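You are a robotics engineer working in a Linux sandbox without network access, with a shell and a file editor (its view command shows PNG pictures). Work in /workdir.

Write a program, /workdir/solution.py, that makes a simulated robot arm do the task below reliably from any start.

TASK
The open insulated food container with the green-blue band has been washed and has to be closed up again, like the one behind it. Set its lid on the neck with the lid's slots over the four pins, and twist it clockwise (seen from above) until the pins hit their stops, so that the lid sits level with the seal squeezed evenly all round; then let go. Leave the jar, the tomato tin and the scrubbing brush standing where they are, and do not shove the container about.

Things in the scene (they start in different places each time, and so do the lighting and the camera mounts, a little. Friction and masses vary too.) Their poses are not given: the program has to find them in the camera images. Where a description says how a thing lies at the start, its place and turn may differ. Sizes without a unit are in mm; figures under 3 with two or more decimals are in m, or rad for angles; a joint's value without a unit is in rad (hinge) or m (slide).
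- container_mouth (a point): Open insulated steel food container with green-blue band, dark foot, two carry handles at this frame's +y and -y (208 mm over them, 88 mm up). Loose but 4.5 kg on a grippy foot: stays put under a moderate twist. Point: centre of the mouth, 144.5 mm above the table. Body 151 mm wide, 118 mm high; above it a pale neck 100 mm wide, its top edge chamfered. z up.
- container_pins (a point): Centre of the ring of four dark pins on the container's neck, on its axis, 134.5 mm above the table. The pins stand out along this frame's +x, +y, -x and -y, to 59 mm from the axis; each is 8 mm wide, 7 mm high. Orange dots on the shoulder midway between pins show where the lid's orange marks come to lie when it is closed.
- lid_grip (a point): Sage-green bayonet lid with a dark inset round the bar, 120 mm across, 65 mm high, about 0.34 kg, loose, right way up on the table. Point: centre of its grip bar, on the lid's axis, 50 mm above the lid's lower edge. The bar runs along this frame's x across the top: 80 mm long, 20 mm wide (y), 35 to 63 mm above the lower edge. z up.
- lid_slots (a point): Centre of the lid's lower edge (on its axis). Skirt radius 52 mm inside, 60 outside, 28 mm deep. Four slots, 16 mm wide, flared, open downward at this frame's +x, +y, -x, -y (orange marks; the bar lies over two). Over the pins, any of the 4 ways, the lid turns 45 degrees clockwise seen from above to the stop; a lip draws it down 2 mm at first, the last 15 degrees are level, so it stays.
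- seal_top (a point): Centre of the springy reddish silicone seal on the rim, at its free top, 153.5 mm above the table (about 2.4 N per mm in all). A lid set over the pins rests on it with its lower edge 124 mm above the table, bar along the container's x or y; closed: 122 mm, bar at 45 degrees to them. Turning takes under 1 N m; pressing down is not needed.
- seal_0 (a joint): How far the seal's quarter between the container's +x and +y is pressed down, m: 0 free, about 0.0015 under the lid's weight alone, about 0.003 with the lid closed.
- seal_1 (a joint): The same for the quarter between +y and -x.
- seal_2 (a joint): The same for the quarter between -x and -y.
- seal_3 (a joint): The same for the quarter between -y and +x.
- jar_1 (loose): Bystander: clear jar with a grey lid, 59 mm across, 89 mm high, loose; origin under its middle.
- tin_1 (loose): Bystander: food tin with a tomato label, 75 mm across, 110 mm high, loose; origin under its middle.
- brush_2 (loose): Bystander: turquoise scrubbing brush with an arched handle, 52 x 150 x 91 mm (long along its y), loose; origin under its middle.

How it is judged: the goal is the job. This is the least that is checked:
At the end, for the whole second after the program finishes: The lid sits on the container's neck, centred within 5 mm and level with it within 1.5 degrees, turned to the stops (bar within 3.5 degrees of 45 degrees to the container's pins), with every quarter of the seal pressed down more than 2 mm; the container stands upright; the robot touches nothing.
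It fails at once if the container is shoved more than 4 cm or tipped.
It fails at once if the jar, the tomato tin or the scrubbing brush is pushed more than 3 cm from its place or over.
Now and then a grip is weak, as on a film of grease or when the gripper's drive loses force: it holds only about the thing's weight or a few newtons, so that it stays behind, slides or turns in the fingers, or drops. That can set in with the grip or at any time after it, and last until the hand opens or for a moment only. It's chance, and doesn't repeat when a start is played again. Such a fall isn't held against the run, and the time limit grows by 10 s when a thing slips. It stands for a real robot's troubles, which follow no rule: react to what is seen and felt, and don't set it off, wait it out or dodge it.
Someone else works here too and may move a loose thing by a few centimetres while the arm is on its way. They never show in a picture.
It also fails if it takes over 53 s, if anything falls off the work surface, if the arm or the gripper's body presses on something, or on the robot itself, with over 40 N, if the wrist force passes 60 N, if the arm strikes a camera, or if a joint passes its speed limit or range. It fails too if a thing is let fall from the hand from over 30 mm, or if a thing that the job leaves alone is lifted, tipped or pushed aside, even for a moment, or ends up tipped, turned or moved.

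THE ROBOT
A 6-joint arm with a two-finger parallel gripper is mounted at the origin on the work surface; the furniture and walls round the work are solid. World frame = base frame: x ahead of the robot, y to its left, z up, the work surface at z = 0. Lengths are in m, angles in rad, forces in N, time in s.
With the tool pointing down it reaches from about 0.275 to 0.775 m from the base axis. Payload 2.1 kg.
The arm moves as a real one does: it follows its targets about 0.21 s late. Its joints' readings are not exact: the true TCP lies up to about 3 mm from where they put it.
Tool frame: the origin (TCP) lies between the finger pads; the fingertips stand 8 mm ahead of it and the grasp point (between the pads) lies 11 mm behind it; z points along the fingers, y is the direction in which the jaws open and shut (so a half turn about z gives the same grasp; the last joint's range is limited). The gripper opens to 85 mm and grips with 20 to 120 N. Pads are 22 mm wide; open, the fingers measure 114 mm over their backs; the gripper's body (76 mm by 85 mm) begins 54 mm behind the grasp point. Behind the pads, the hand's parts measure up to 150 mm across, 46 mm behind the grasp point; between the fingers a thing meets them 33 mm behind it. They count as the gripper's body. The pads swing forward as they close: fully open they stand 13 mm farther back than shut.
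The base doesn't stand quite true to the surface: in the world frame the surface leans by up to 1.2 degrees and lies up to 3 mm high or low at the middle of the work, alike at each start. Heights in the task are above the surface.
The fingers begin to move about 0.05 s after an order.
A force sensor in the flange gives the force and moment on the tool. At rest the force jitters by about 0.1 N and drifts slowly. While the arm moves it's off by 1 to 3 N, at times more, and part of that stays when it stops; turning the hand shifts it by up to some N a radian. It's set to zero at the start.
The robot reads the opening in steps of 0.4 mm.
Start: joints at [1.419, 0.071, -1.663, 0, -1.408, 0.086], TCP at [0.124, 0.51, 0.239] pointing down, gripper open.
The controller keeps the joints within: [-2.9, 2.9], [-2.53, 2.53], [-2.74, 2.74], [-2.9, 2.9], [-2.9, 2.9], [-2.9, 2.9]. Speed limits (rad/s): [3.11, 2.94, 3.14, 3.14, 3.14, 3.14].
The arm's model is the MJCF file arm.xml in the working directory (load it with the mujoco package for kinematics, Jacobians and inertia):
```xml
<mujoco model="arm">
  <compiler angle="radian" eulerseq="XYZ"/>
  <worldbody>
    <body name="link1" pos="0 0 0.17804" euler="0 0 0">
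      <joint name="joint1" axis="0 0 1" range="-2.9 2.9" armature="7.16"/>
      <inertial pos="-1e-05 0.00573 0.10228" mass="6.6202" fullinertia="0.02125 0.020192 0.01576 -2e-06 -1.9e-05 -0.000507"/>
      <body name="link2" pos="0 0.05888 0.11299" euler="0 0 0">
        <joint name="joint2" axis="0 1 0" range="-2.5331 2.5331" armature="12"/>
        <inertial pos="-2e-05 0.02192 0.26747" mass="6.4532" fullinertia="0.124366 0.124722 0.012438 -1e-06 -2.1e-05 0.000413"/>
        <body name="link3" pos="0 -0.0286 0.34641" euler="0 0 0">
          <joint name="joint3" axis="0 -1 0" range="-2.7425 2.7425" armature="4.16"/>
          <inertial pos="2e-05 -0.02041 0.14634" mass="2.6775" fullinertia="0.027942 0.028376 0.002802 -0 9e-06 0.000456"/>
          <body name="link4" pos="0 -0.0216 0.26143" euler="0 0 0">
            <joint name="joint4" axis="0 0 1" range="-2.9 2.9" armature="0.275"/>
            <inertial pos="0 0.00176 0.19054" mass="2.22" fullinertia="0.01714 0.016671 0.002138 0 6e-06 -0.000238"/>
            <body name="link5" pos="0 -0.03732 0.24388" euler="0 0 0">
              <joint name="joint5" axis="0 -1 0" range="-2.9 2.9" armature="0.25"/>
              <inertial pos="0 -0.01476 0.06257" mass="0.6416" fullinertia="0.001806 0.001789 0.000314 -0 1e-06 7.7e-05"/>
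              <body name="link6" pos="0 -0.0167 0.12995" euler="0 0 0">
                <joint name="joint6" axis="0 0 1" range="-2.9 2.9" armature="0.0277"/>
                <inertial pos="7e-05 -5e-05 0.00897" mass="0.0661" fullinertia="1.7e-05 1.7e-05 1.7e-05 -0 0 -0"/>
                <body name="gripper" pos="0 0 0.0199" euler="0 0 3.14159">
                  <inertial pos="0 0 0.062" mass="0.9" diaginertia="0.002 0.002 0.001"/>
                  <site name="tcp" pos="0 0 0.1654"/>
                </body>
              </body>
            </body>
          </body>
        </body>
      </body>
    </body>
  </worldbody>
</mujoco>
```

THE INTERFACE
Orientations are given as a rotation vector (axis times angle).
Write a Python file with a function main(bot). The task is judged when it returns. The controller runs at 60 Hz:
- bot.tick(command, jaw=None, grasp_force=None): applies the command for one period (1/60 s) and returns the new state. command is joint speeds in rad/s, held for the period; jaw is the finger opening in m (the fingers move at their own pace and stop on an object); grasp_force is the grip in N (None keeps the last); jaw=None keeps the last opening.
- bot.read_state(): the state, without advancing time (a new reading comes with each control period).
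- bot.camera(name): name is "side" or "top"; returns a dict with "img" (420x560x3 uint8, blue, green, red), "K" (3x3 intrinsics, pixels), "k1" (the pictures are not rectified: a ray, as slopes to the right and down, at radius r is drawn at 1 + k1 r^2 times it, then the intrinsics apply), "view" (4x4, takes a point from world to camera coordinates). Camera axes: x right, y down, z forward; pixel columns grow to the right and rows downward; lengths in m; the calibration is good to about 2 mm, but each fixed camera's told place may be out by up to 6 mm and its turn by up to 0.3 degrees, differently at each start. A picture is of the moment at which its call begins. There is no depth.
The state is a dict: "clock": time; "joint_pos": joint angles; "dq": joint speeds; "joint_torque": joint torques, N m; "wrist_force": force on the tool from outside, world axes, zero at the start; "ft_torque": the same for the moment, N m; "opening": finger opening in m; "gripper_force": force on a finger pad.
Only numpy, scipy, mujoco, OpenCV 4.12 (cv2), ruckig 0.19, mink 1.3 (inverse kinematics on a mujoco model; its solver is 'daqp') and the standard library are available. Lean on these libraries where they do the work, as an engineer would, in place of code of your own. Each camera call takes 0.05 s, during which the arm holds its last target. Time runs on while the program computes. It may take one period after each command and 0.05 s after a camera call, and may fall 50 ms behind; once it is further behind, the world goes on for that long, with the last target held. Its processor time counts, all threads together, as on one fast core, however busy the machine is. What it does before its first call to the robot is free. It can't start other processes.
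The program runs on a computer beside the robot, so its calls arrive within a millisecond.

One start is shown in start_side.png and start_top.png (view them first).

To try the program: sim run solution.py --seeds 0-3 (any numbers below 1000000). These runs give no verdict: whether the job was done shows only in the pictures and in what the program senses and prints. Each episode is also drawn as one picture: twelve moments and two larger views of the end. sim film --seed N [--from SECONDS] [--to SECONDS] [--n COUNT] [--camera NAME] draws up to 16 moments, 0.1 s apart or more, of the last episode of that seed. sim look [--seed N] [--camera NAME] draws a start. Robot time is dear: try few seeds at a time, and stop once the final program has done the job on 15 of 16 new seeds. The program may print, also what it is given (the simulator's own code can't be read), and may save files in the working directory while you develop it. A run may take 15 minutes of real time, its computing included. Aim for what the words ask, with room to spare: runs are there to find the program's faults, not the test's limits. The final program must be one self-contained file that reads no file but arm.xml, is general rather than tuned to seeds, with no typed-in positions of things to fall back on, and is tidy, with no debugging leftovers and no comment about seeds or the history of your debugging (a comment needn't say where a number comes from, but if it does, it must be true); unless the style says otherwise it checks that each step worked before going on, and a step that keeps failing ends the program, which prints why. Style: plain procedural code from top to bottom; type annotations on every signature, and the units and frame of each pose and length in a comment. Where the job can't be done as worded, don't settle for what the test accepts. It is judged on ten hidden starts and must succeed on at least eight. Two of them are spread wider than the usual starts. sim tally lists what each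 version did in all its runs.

View /workdir/start_side.png

View /workdir/start_top.png

```bash
cd /workdir; ls -la; cat arm.xml | head -5; sim --help; nproc; python -V
```

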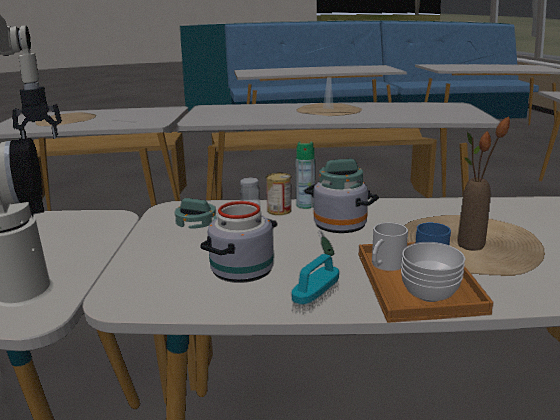

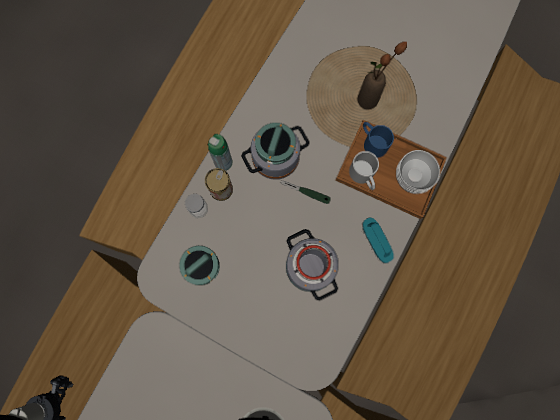

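```text
total 680
drwxr-xr-x  3 agent agent   4096 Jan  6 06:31 .
drwxr-xr-x 23 root  root    4096 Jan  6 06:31 ..
-rw-r--r--  1 agent agent   2074 Jan  1  1970 arm.xml
drwxr-xr-x  2 agent agent   4096 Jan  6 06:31 pics
-rw-r--r--  1 agent agent 406176 Jan  1  1970 start_side.png
-rw-r--r--  1 agent agent 269734 Jan  1  1970 start_top.png
<mujoco model="arm">
  <compiler angle="radian" eulerseq="XYZ"/>
  <worldbody>
    <body name="link1" pos="0 0 0.17804" euler="0 0 0">
      <joint name="joint1" axis="0 0 1" range="-2.9 2.9" armature="7.16"/>
usage: sim [-h] {run,look,film,tally} ...

positional arguments:
  {run,look,film,tally}

options:
  -h, --help            show this help message and exit
4
Python 3.13.15
```

```bash
cd /workdir; for c in run look film tally; do sim $c --help; done; ls pics; python -c "
import cv2
for n,(x,y,w,h) in {'top':(160,200,200,120),'side':(160,150,220,140)}.items():
    im=cv2.imread(f'start_{n}.png'); print(im.shape)
    cv2.imwrite(f'/tmp/z_{n}.png',cv2.resize(im[y:y+h,x:x+w],None,fx=7,fy=7,interpolation=cv2.INTER_CUBIC))
"; pip list 2>/dev/null
```

View /tmp/z_top.png

View /tmp/z_side.png

```text
usage: sim run [-h] [--seeds SEEDS] [--film] program

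positional arguments:
  program

options:
  -h, --help     show this help message and exit
  --seeds SEEDS
  --film
usage: sim look [-h] [--seed SEED] [--camera CAMERA]

options:
  -h, --help       show this help message and exit
  --seed SEED
  --camera CAMERA
usage: sim film [-h] [--seed SEED] [--from START] [--to STOP] [--n N]
                [--camera CAMERA]

options:
  -h, --help       show this help message and exit
  --seed SEED
  --from START
  --to STOP
  --n N
  --camera CAMERA
usage: sim tally [-h] [program]

positional arguments:
  program

options:
  -h, --help  show this help message and exit
(420, 560, 3)
(420, 560, 3)
```

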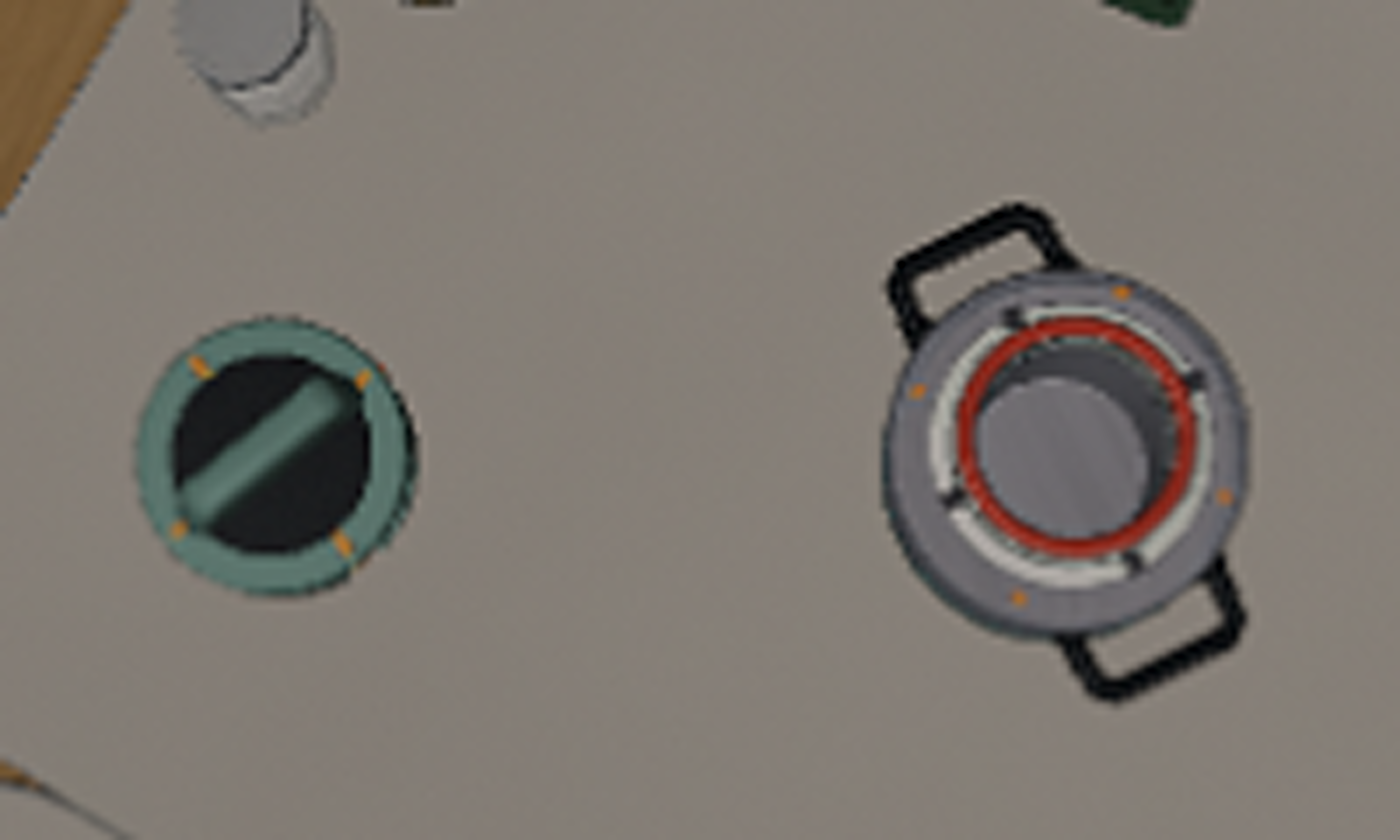

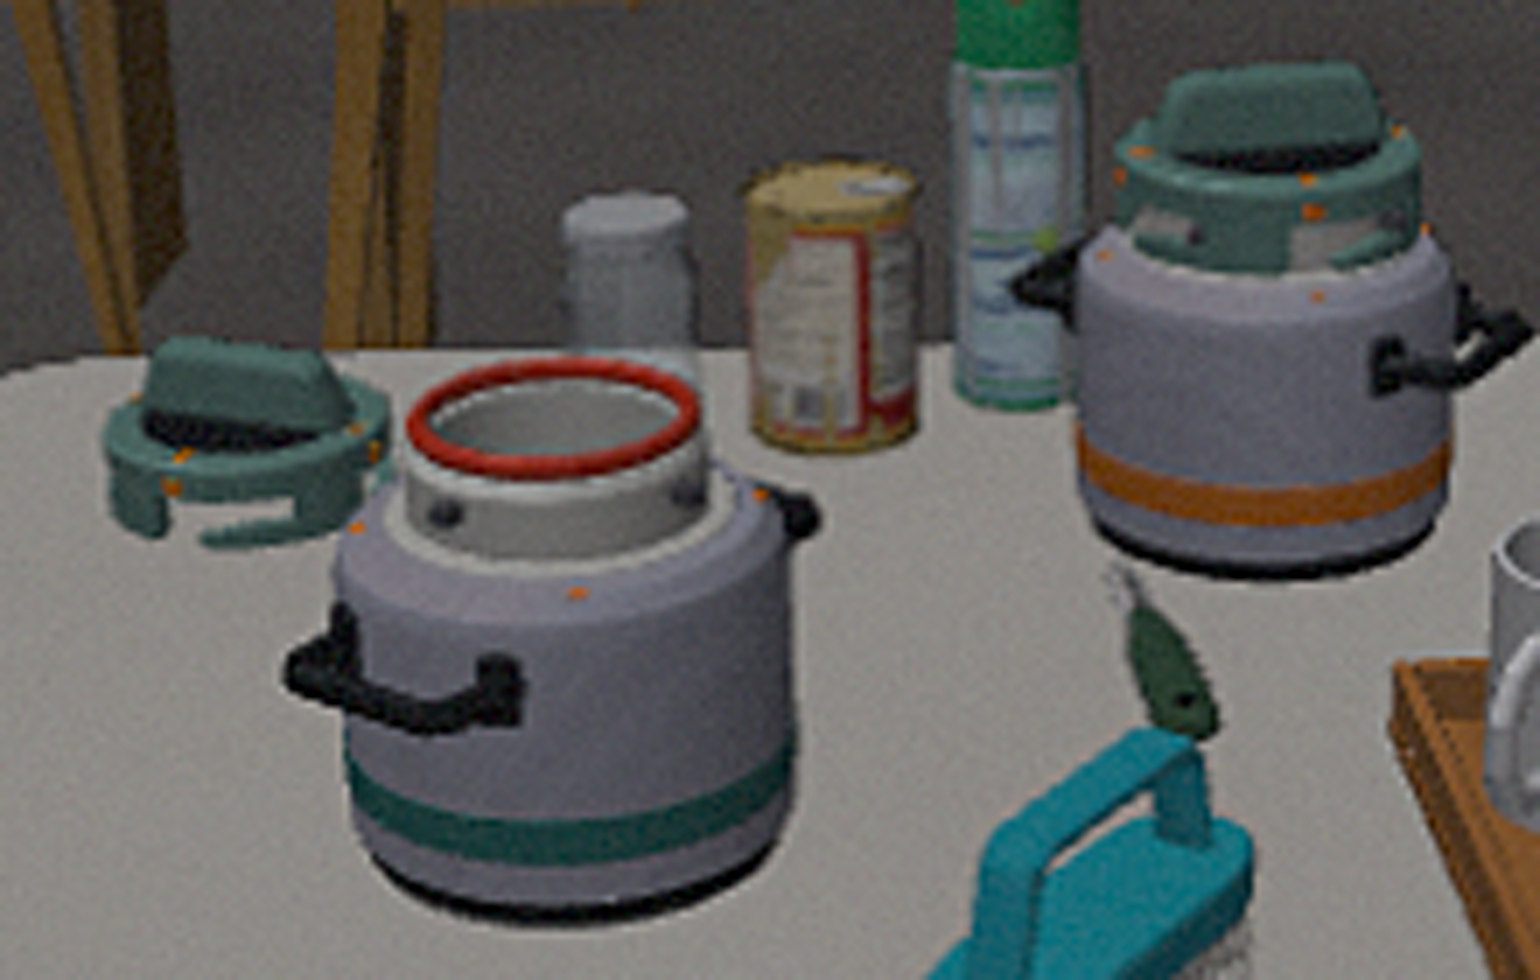

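```bash
cd /workdir; mkdir -p data; cat > cap.py <<'E'
import numpy as np, pickle, time, os
def main(bot):
    d={'top':[bot.camera('top') for _ in range(3)],'side':[bot.camera('side') for _ in range(3)],'s':bot.read_state()}
    n=f'data/cap_{time.time_ns()}.pkl'
    pickle.dump(d,open(n,'wb'))
    print(n)
    for c in ('top','side'):
        v=d[c][0]['view']; print(c,np.round(-v[:3,:3].T@v[:3,3],3),np.round(v[2,:3],3),d[c][0]['K'].ravel().round(1),d[c][0]['k1'])
    print(d['s'])
E
time sim run cap.py --seeds 0-7; ls data pics
```

```text
seed 0: ran (1.6 s)
  peaks (forces smoothed over 0.04 s; joint_speed as a share of its limit): {'wrist_N': 0.02, 'joint_speed': 0.0}
  printed:
    data/cap_1799217162910005709.pkl
    top [ 0.387 -0.047  1.503] [ 0.191  0.008 -0.982] [494.6   0.  276.3   0.  494.6 215.5   0.    0.    1. ] -0.1739319336310123
    side [ 0.071 -1.157  0.555] [ 0.434  0.835 -0.337] [516.6   0.  278.1   0.  516.6 202.8   0.    0.    1. ] -0.17699616422688225
    {'clock': 0.3, 'joint_pos': array([ 1.41950657e+00,  7.09517198e-02, -1.66374809e+00,  7.82438243e-05,
           -1.40771083e+00,  8.64974658e-02]), 'dq': array([-0.00074622,  0.00201783,  0.00119087, -0.0034306 , -0.0006489 ,
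            0.00188885]), 'joint_torque': array([-3.15264536e-01, -2.44423229e+01,  2.13323475e+01, -8.19889244e-01,
           -1.27958916e-02,  7.96553641e-04]), 'wrist_force': array([-0.10767208, -0.01778168, -0.07111945]), 'ft_torque': array([ 0.00741888, -0.00074719,  0.00010992]), 'gripper_force': 0.0, 'opening': 0.085579}
seed 1: ran (1.6 s)
  peaks (forces smoothed over 0.04 s; joint_speed as a share of its limit): {'wrist_N': 0.02, 'joint_speed': 0.0}
  printed:
    data/cap_1799217162729350089.pkl
    top [ 0.387 -0.057  1.498] [ 0.168  0.004 -0.986] [494.6   0.  276.3   0.  494.6 215.5   0.    0.    1. ] -0.1739319336310123
    side [ 0.089 -1.152  0.578] [ 0.423  0.828 -0.369] [516.6   0.  278.1   0.  516.6 202.8   0.    0.    1. ] -0.17699616422688225
    {'clock': 0.3, 'joint_pos': array([ 1.41950222e+00,  7.09356025e-02, -1.66374603e+00,  7.08333144e-05,
           -1.40771480e+00,  8.64991465e-02]), 'dq': array([ 0.00186366, -0.00048715, -0.00112742,  0.00046554,  0.00032543,
            0.00028462]), 'joint_torque': array([-3.14059025e-01, -2.44373264e+01,  2.13255623e+01, -8.14773404e-01,
           -1.61148464e-02,  4.47691609e-03]), 'wrist_force': array([-0.12893188, -0.09225285, -0.01698853]), 'ft_torque': array([ 0.00315121, -0.00112384,  0.00095798]), 'gripper_force': 0.0, 'opening': 0.085579}
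seed 2: ran (1.6 s)
  peaks (forces smoothed over 0.04 s; joint_speed as a share of its limit): {'wrist_N': 0.02, 'joint_speed': 0.0}
  printed:
    data/cap_1799217162790974251.pkl
    top [ 0.374 -0.065  1.527] [ 0.186  0.013 -0.982] [494.6   0.  276.3   0.  494.6 215.5   0.    0.    1. ] -0.1739319336310123
    side [ 0.094 -1.157  0.573] [ 0.423  0.842 -0.334] [516.6   0.  278.1   0.  516.6 202.8   0.    0.    1. ] -0.17699616422688225
    {'clock': 0.3, 'joint_pos': array([ 1.41949896e+00,  7.09469854e-02, -1.66374357e+00,  7.63839461e-05,
           -1.40770808e+00,  8.64896167e-02]), 'dq': array([ 0.00014657, -0.00042426,  0.00034412,  0.00035773,  0.0017136 ,
            0.00043328]), 'joint_torque': array([-3.15504075e-01, -2.44396780e+01,  2.13268260e+01, -8.14949288e-01,
           -1.36483346e-02, -9.08653621e-04]), 'wrist_force': array([ 0.09964431, -0.16048627, -0.01869569]), 'ft_torque': array([0.0003112 , 0.00899124, 0.0003167 ]), 'gripper_force': 0.0, 'opening': 0.085579}
seed 3: ran (1.6 s)
  peaks (forces smoothed over 0.04 s; joint_speed as a share of its limit): {'wrist_N': 0.02, 'joint_speed': 0.0}
  printed:
    data/cap_1799217162716444083.pkl
    top [ 0.389 -0.065  1.522] [ 0.175  0.013 -0.985] [494.6   0.  276.3   0.  494.6 215.5   0.    0.    1. ] -0.1739319336310123
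    side [ 0.071 -1.16   0.57 ] [ 0.432  0.83  -0.351] [516.6   0.  278.1   0.  516.6 202.8   0.    0.    1. ] -0.17699616422688225
    {'clock': 0.3, 'joint_pos': array([ 1.41950326e+00,  7.09569998e-02, -1.66375437e+00,  7.31586777e-05,
           -1.40770478e+00,  8.64968871e-02]), 'dq': array([ 0.00220127,  0.00439364,  0.00082511,  0.00134712, -0.00195832,
           -0.00158386]), 'joint_torque': array([-3.21802927e-01, -2.44460587e+01,  2.13267156e+01, -8.16336431e-01,
           -1.45552588e-02, -1.04015633e-02]), 'wrist_force': array([-0.05878958,  0.05633174, -0.06061962]), 'ft_torque': array([0.00403389, 0.0057849 , 0.00636483]), 'gripper_force': 0.0, 'opening': 0.085579}
seed 4: ran (1.6 s)
  peaks (forces smoothed over 0.04 s; joint_speed as a share of its limit): {'wrist_N': 0.02, 'joint_speed': 0.0}
  printed:
    data/cap_1799217171333296497.pkl
    top [ 0.389 -0.058  1.495] [ 0.193  0.003 -0.981] [494.6   0.  276.3   0.  494.6 215.5   0.    0.    1. ] -0.1739319336310123
    side [ 0.079 -1.151  0.579] [ 0.441  0.827 -0.348] [516.6   0.  278.1   0.  516.6 202.8   0.    0.    1. ] -0.17699616422688225
    {'clock': 0.3, 'joint_pos': array([ 1.41949557e+00,  7.09510332e-02, -1.66374817e+00,  7.26520921e-05,
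           -1.40770886e+00,  8.64968654e-02]), 'dq': array([ 0.00227489, -0.0017503 ,  0.00081555,  0.00312981,  0.00021341,
            0.00028643]), 'joint_torque': array([-3.13606053e-01, -2.44435158e+01,  2.13302145e+01, -8.13854788e-01,
           -1.46070065e-02, -2.91051305e-03]), 'wrist_force': array([ 0.13005778, -0.19678306,  0.00106323]), 'ft_torque': array([ 0.00279462, -0.0052005 ,  0.00511494]), 'gripper_force': 0.0, 'opening': 0.085579}
seed 5: ran (1.6 s)
  peaks (forces smoothed over 0.04 s; joint_speed as a share of its limit): {'wrist_N': 0.02, 'joint_speed': 0.0}
  printed:
    data/cap_1799217171162864155.pkl
    top [ 0.363 -0.059  1.526] [ 0.199  0.006 -0.98 ] [494.6   0.  276.3   0.  494.6 215.5   0.    0.    1. ] -0.1739319336310123
    side [ 0.101 -1.161  0.563] [ 0.404  0.849 -0.34 ] [516.6   0.  278.1   0.  516.6 202.8   0.    0.    1. ] -0.17699616422688225
    {'clock': 0.3, 'joint_pos': array([ 1.41950385e+00,  7.09408246e-02, -1.66374437e+00,  6.27815814e-05,
           -1.40770959e+00,  8.65084454e-02]), 'dq': array([-0.00063894,  0.00063933,  0.00019399,  0.00030898,  0.00054274,
            0.00120688]), 'joint_torque': array([-3.15834941e-01, -2.44388263e+01,  2.13328838e+01, -8.07401660e-01,
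           -1.28507739e-02, -2.48206605e-03]), 'wrist_force': array([ 0.07945977, -0.03738147, -0.04808258]), 'ft_torque': array([ 0.0005804 , -0.00231928, -0.00246359]), 'gripper_force': 0.0, 'opening': 0.085579}
seed 6: ran (1.6 s)
  peaks (forces smoothed over 0.04 s; joint_speed as a share of its limit): {'wrist_N': 0.02, 'joint_speed': 0.0}
  printed:
    data/cap_1799217171288000646.pkl
    top [ 0.371 -0.077  1.523] [ 0.183  0.015 -0.983] [494.6   0.  276.3   0.  494.6 215.5   0.    0.    1. ] -0.1739319336310123
    side [ 0.074 -1.163  0.58 ] [ 0.424  0.836 -0.348] [516.6   0.  278.1   0.  516.6 202.8   0.    0.    1. ] -0.17699616422688225
    {'clock': 0.3, 'joint_pos': array([ 1.41951017e+00,  7.09497882e-02, -1.66374470e+00,  6.69631347e-05,
           -1.40770850e+00,  8.64955385e-02]), 'dq': array([-0.00332667,  0.0033118 ,  0.00100955, -0.00076782, -0.00131628,
            0.00024709]), 'joint_torque': array([-3.13004184e-01, -2.44459789e+01,  2.13305864e+01, -8.16608441e-01,
           -1.44677138e-02,  2.93822461e-03]), 'wrist_force': array([-0.24586673, -0.35941375, -0.03216805]), 'ft_torque': array([ 0.00129809, -0.00344624, -0.00163287]), 'gripper_force': 0.0, 'opening': 0.085579}
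seed 7: ran (1.6 s)
  peaks (forces smoothed over 0.04 s; joint_speed as a share of its limit): {'wrist_N': 0.02, 'joint_speed': 0.0}
  printed:
    data/cap_1799217171547371484.pkl
    top [ 0.388 -0.047  1.494] [ 0.175 -0.016 -0.985] [494.6   0.  276.3   0.  494.6 215.5   0.    0.    1. ] -0.1739319336310123
    side [ 0.072 -1.176  0.548] [ 0.426  0.844 -0.324] [516.6   0.  278.1   0.  516.6 202.8   0.    0.    1. ] -0.17699616422688225
    {'clock': 0.3, 'joint_pos': array([ 1.41951193e+00,  7.09489864e-02, -1.66375246e+00,  7.62549786e-05,
           -1.40770331e+00,  8.64965611e-02]), 'dq': array([ 0.00174468,  0.00027528,  0.00027474, -0.00165821, -0.00061478,
            0.00187563]), 'joint_torque': array([-3.21568296e-01, -2.44520612e+01,  2.13272826e+01, -8.16459496e-01,
           -1.24194167e-02,  2.64328497e-04]), 'wrist_force': array([-0.06962976, -0.11709226,  0.04761221]), 'ft_torque': array([-0.00370794,  0.00784074, -0.00335309]), 'gripper_force': 0.0, 'opening': 0.085579}
8 run
data:
cap_1799217162716444083.pkl
cap_1799217162729350089.pkl
cap_1799217162790974251.pkl
cap_1799217162910005709.pkl
cap_1799217171162864155.pkl
cap_1799217171288000646.pkl
cap_1799217171333296497.pkl
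cap_1799217171547371484.pkl

pics:

real	0m19.580s
user	0m0.032s
sys	0m0.012s
```

```bash
cd /workdir; cd data; i=0; for p in 162910005709 162729350089 162790974251 162716444083 171333296497 171162864155 171288000646 171547371484; do mv cap_*$p.pkl s$i.pkl; i=$((i+1)); done; cd ..; python -c "
import cv2,pickle,numpy as np
for n,(x,y,w,h) in {'top':(120,100,320,260),'side':(130,120,320,210)}.items():
    ims=[cv2.resize(pickle.load(open(f'data/s{i}.pkl','rb'))[n][0]['img'][y:y+h,x:x+w],None,fx=1.5,fy=1.5,interpolation=cv2.INTER_CUBIC) for i in range(8)]
    cv2.imwrite(f'/tmp/m_{n}.png',np.vstack([np.hstack(ims[:4]),np.hstack(ims[4:])]))
"
```

View /tmp/m_top.png

View /tmp/m_side.png

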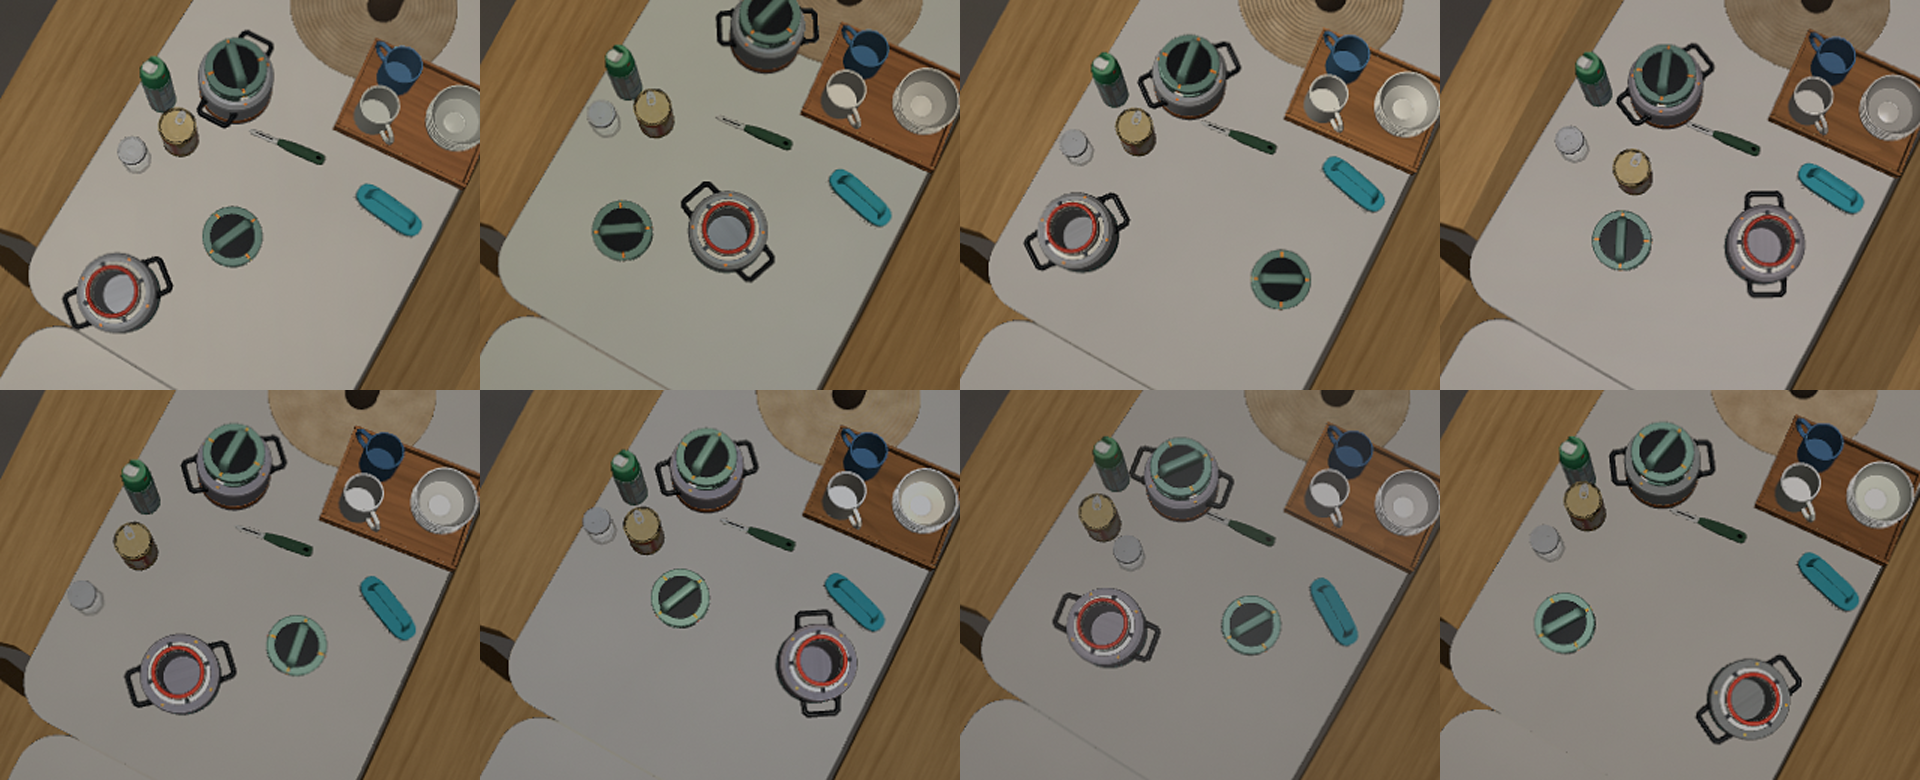

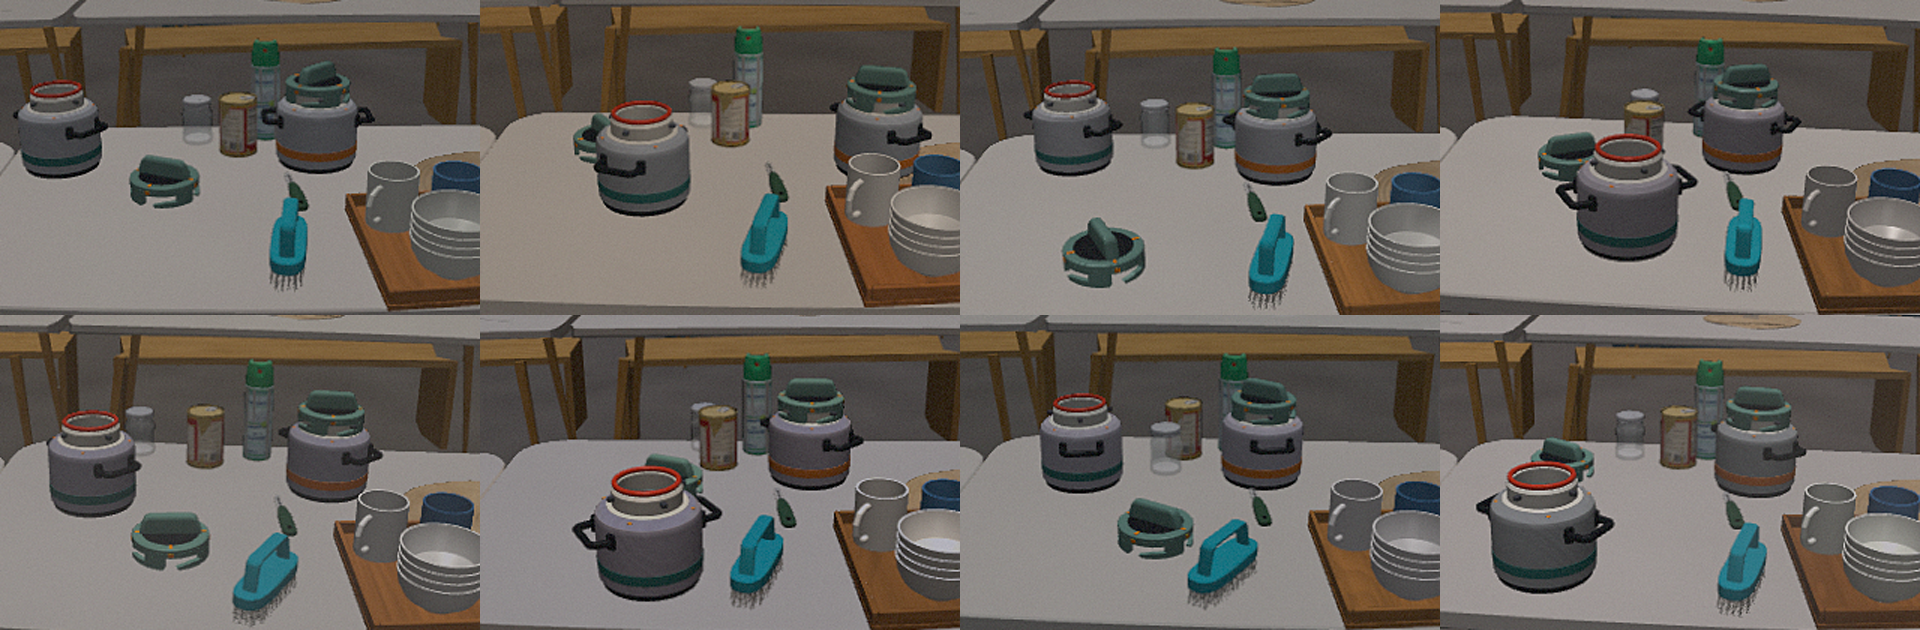

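```bash
cd /workdir; cat > dv.py <<'E'
import cv2,pickle,numpy as np
def project(c,P):
    p=P@c['view'][:3,:3].T+c['view'][:3,3]; xy=p[...,:2]/p[...,2:]
    xy=xy*(1+c['k1']*(xy**2).sum(-1,keepdims=True))
    return xy*[c['K'][0,0],c['K'][1,1]]+c['K'][:2,2]
def back(c,uv,z):
    d=(np.array(uv,float)-c['K'][:2,2])/c['K'][0,0]; u=d.copy()
    for _ in range(10): u=d/(1+c['k1']*(u**2).sum())
    R=c['view'][:3,:3]; o=-R.T@c['view'][:3,3]; r=R.T@np.r_[u,1]
    return o+r*(z-o[2])/r[2]
def rect(c,img,ctr,half,step):
    a=np.arange(-half,half,step); X,Y=np.meshgrid(a,-a)
    uv=project(c,np.stack([X+ctr[0],Y+ctr[1],X*0+ctr[2]],-1)).astype('f4')
    return cv2.remap(img,uv[...,0],uv[...,1],cv2.INTER_CUBIC)
E
python -c "
from dv import *
L=[(232,236),(622,230),(1281,279),(1621,240),(297,645),(680,598),(1251,625),(1565,623)]
C=[(111,291),(728,229),(1072,229),(1768,241),(178,672),(822,661),(1102,624),(1752,699)]
A=[];B=[];G=[];H=[]
for i in range(8):
    d=pickle.load(open(f'data/s{i}.pkl','rb')); c=d['top'][0]; im=np.mean([x['img'] for x in d['top']],0).astype('f4')
    f=lambda p:((p[0]%480)/1.5+120,(p[1]%390)/1.5+100)
    l=back(c,f(L[i]),.035); k=back(c,f(C[i]),.15); print(l.round(3),k.round(3), np.std(d['top'][0]['img'].astype(float)-d['top'][1]['img'])/1.41,np.std(d['side'][0]['img'].astype(float)-d['side'][1]['img'])/1.41)
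    a=rect(c,im,l,.08,.00066);A.append(a); b=rect(c,im,k,.12,.00099);B.append(b)
    for x,o in((a,G),(b,H)):
        g=(x[...,1]-x[...,2])/(x.sum(-1)+30); o.append(np.repeat((128+g*900)[...,None],3,-1))
cv2.imwrite('/tmp/a.png',np.vstack([np.hstack(A)*1.4,np.hstack(G),np.hstack(B)*1.4,np.hstack(H)]))
"
```

View /tmp/a.png

```text
[ 0.546 -0.029  0.035] [0.433 0.191 0.15 ] 0.5787252240171933 3.2042915291782172
[0.526 0.135 0.035] [ 0.514 -0.074  0.15 ] 0.5880731938031077 3.147643688080129
[ 0.436 -0.212  0.035] [0.536 0.186 0.15 ] 0.5800311723109887 3.125815975523435
[0.518 0.063 0.035] [ 0.502 -0.22   0.15 ] 0.5851254894332184 3.2173078938002364
[ 0.504 -0.165  0.035] [0.462 0.061 0.15 ] 0.5855430500411181 3.0470289842217317
[0.596 0.023 0.035] [ 0.449 -0.243  0.15 ] 0.5897859824347047 3.241176790336503
[ 0.523 -0.171  0.035] [0.507 0.113 0.15 ] 0.5903492783117859 3.23558436126467
[0.529 0.147 0.035] [ 0.376 -0.205  0.15 ] 0.5891774385926192 3.0957043528618984
[ WARN:0@0.229] global loadsave.cpp:1063 imwrite_ Unsupported depth image for selected encoder is fallbacked to CV_8U.
```

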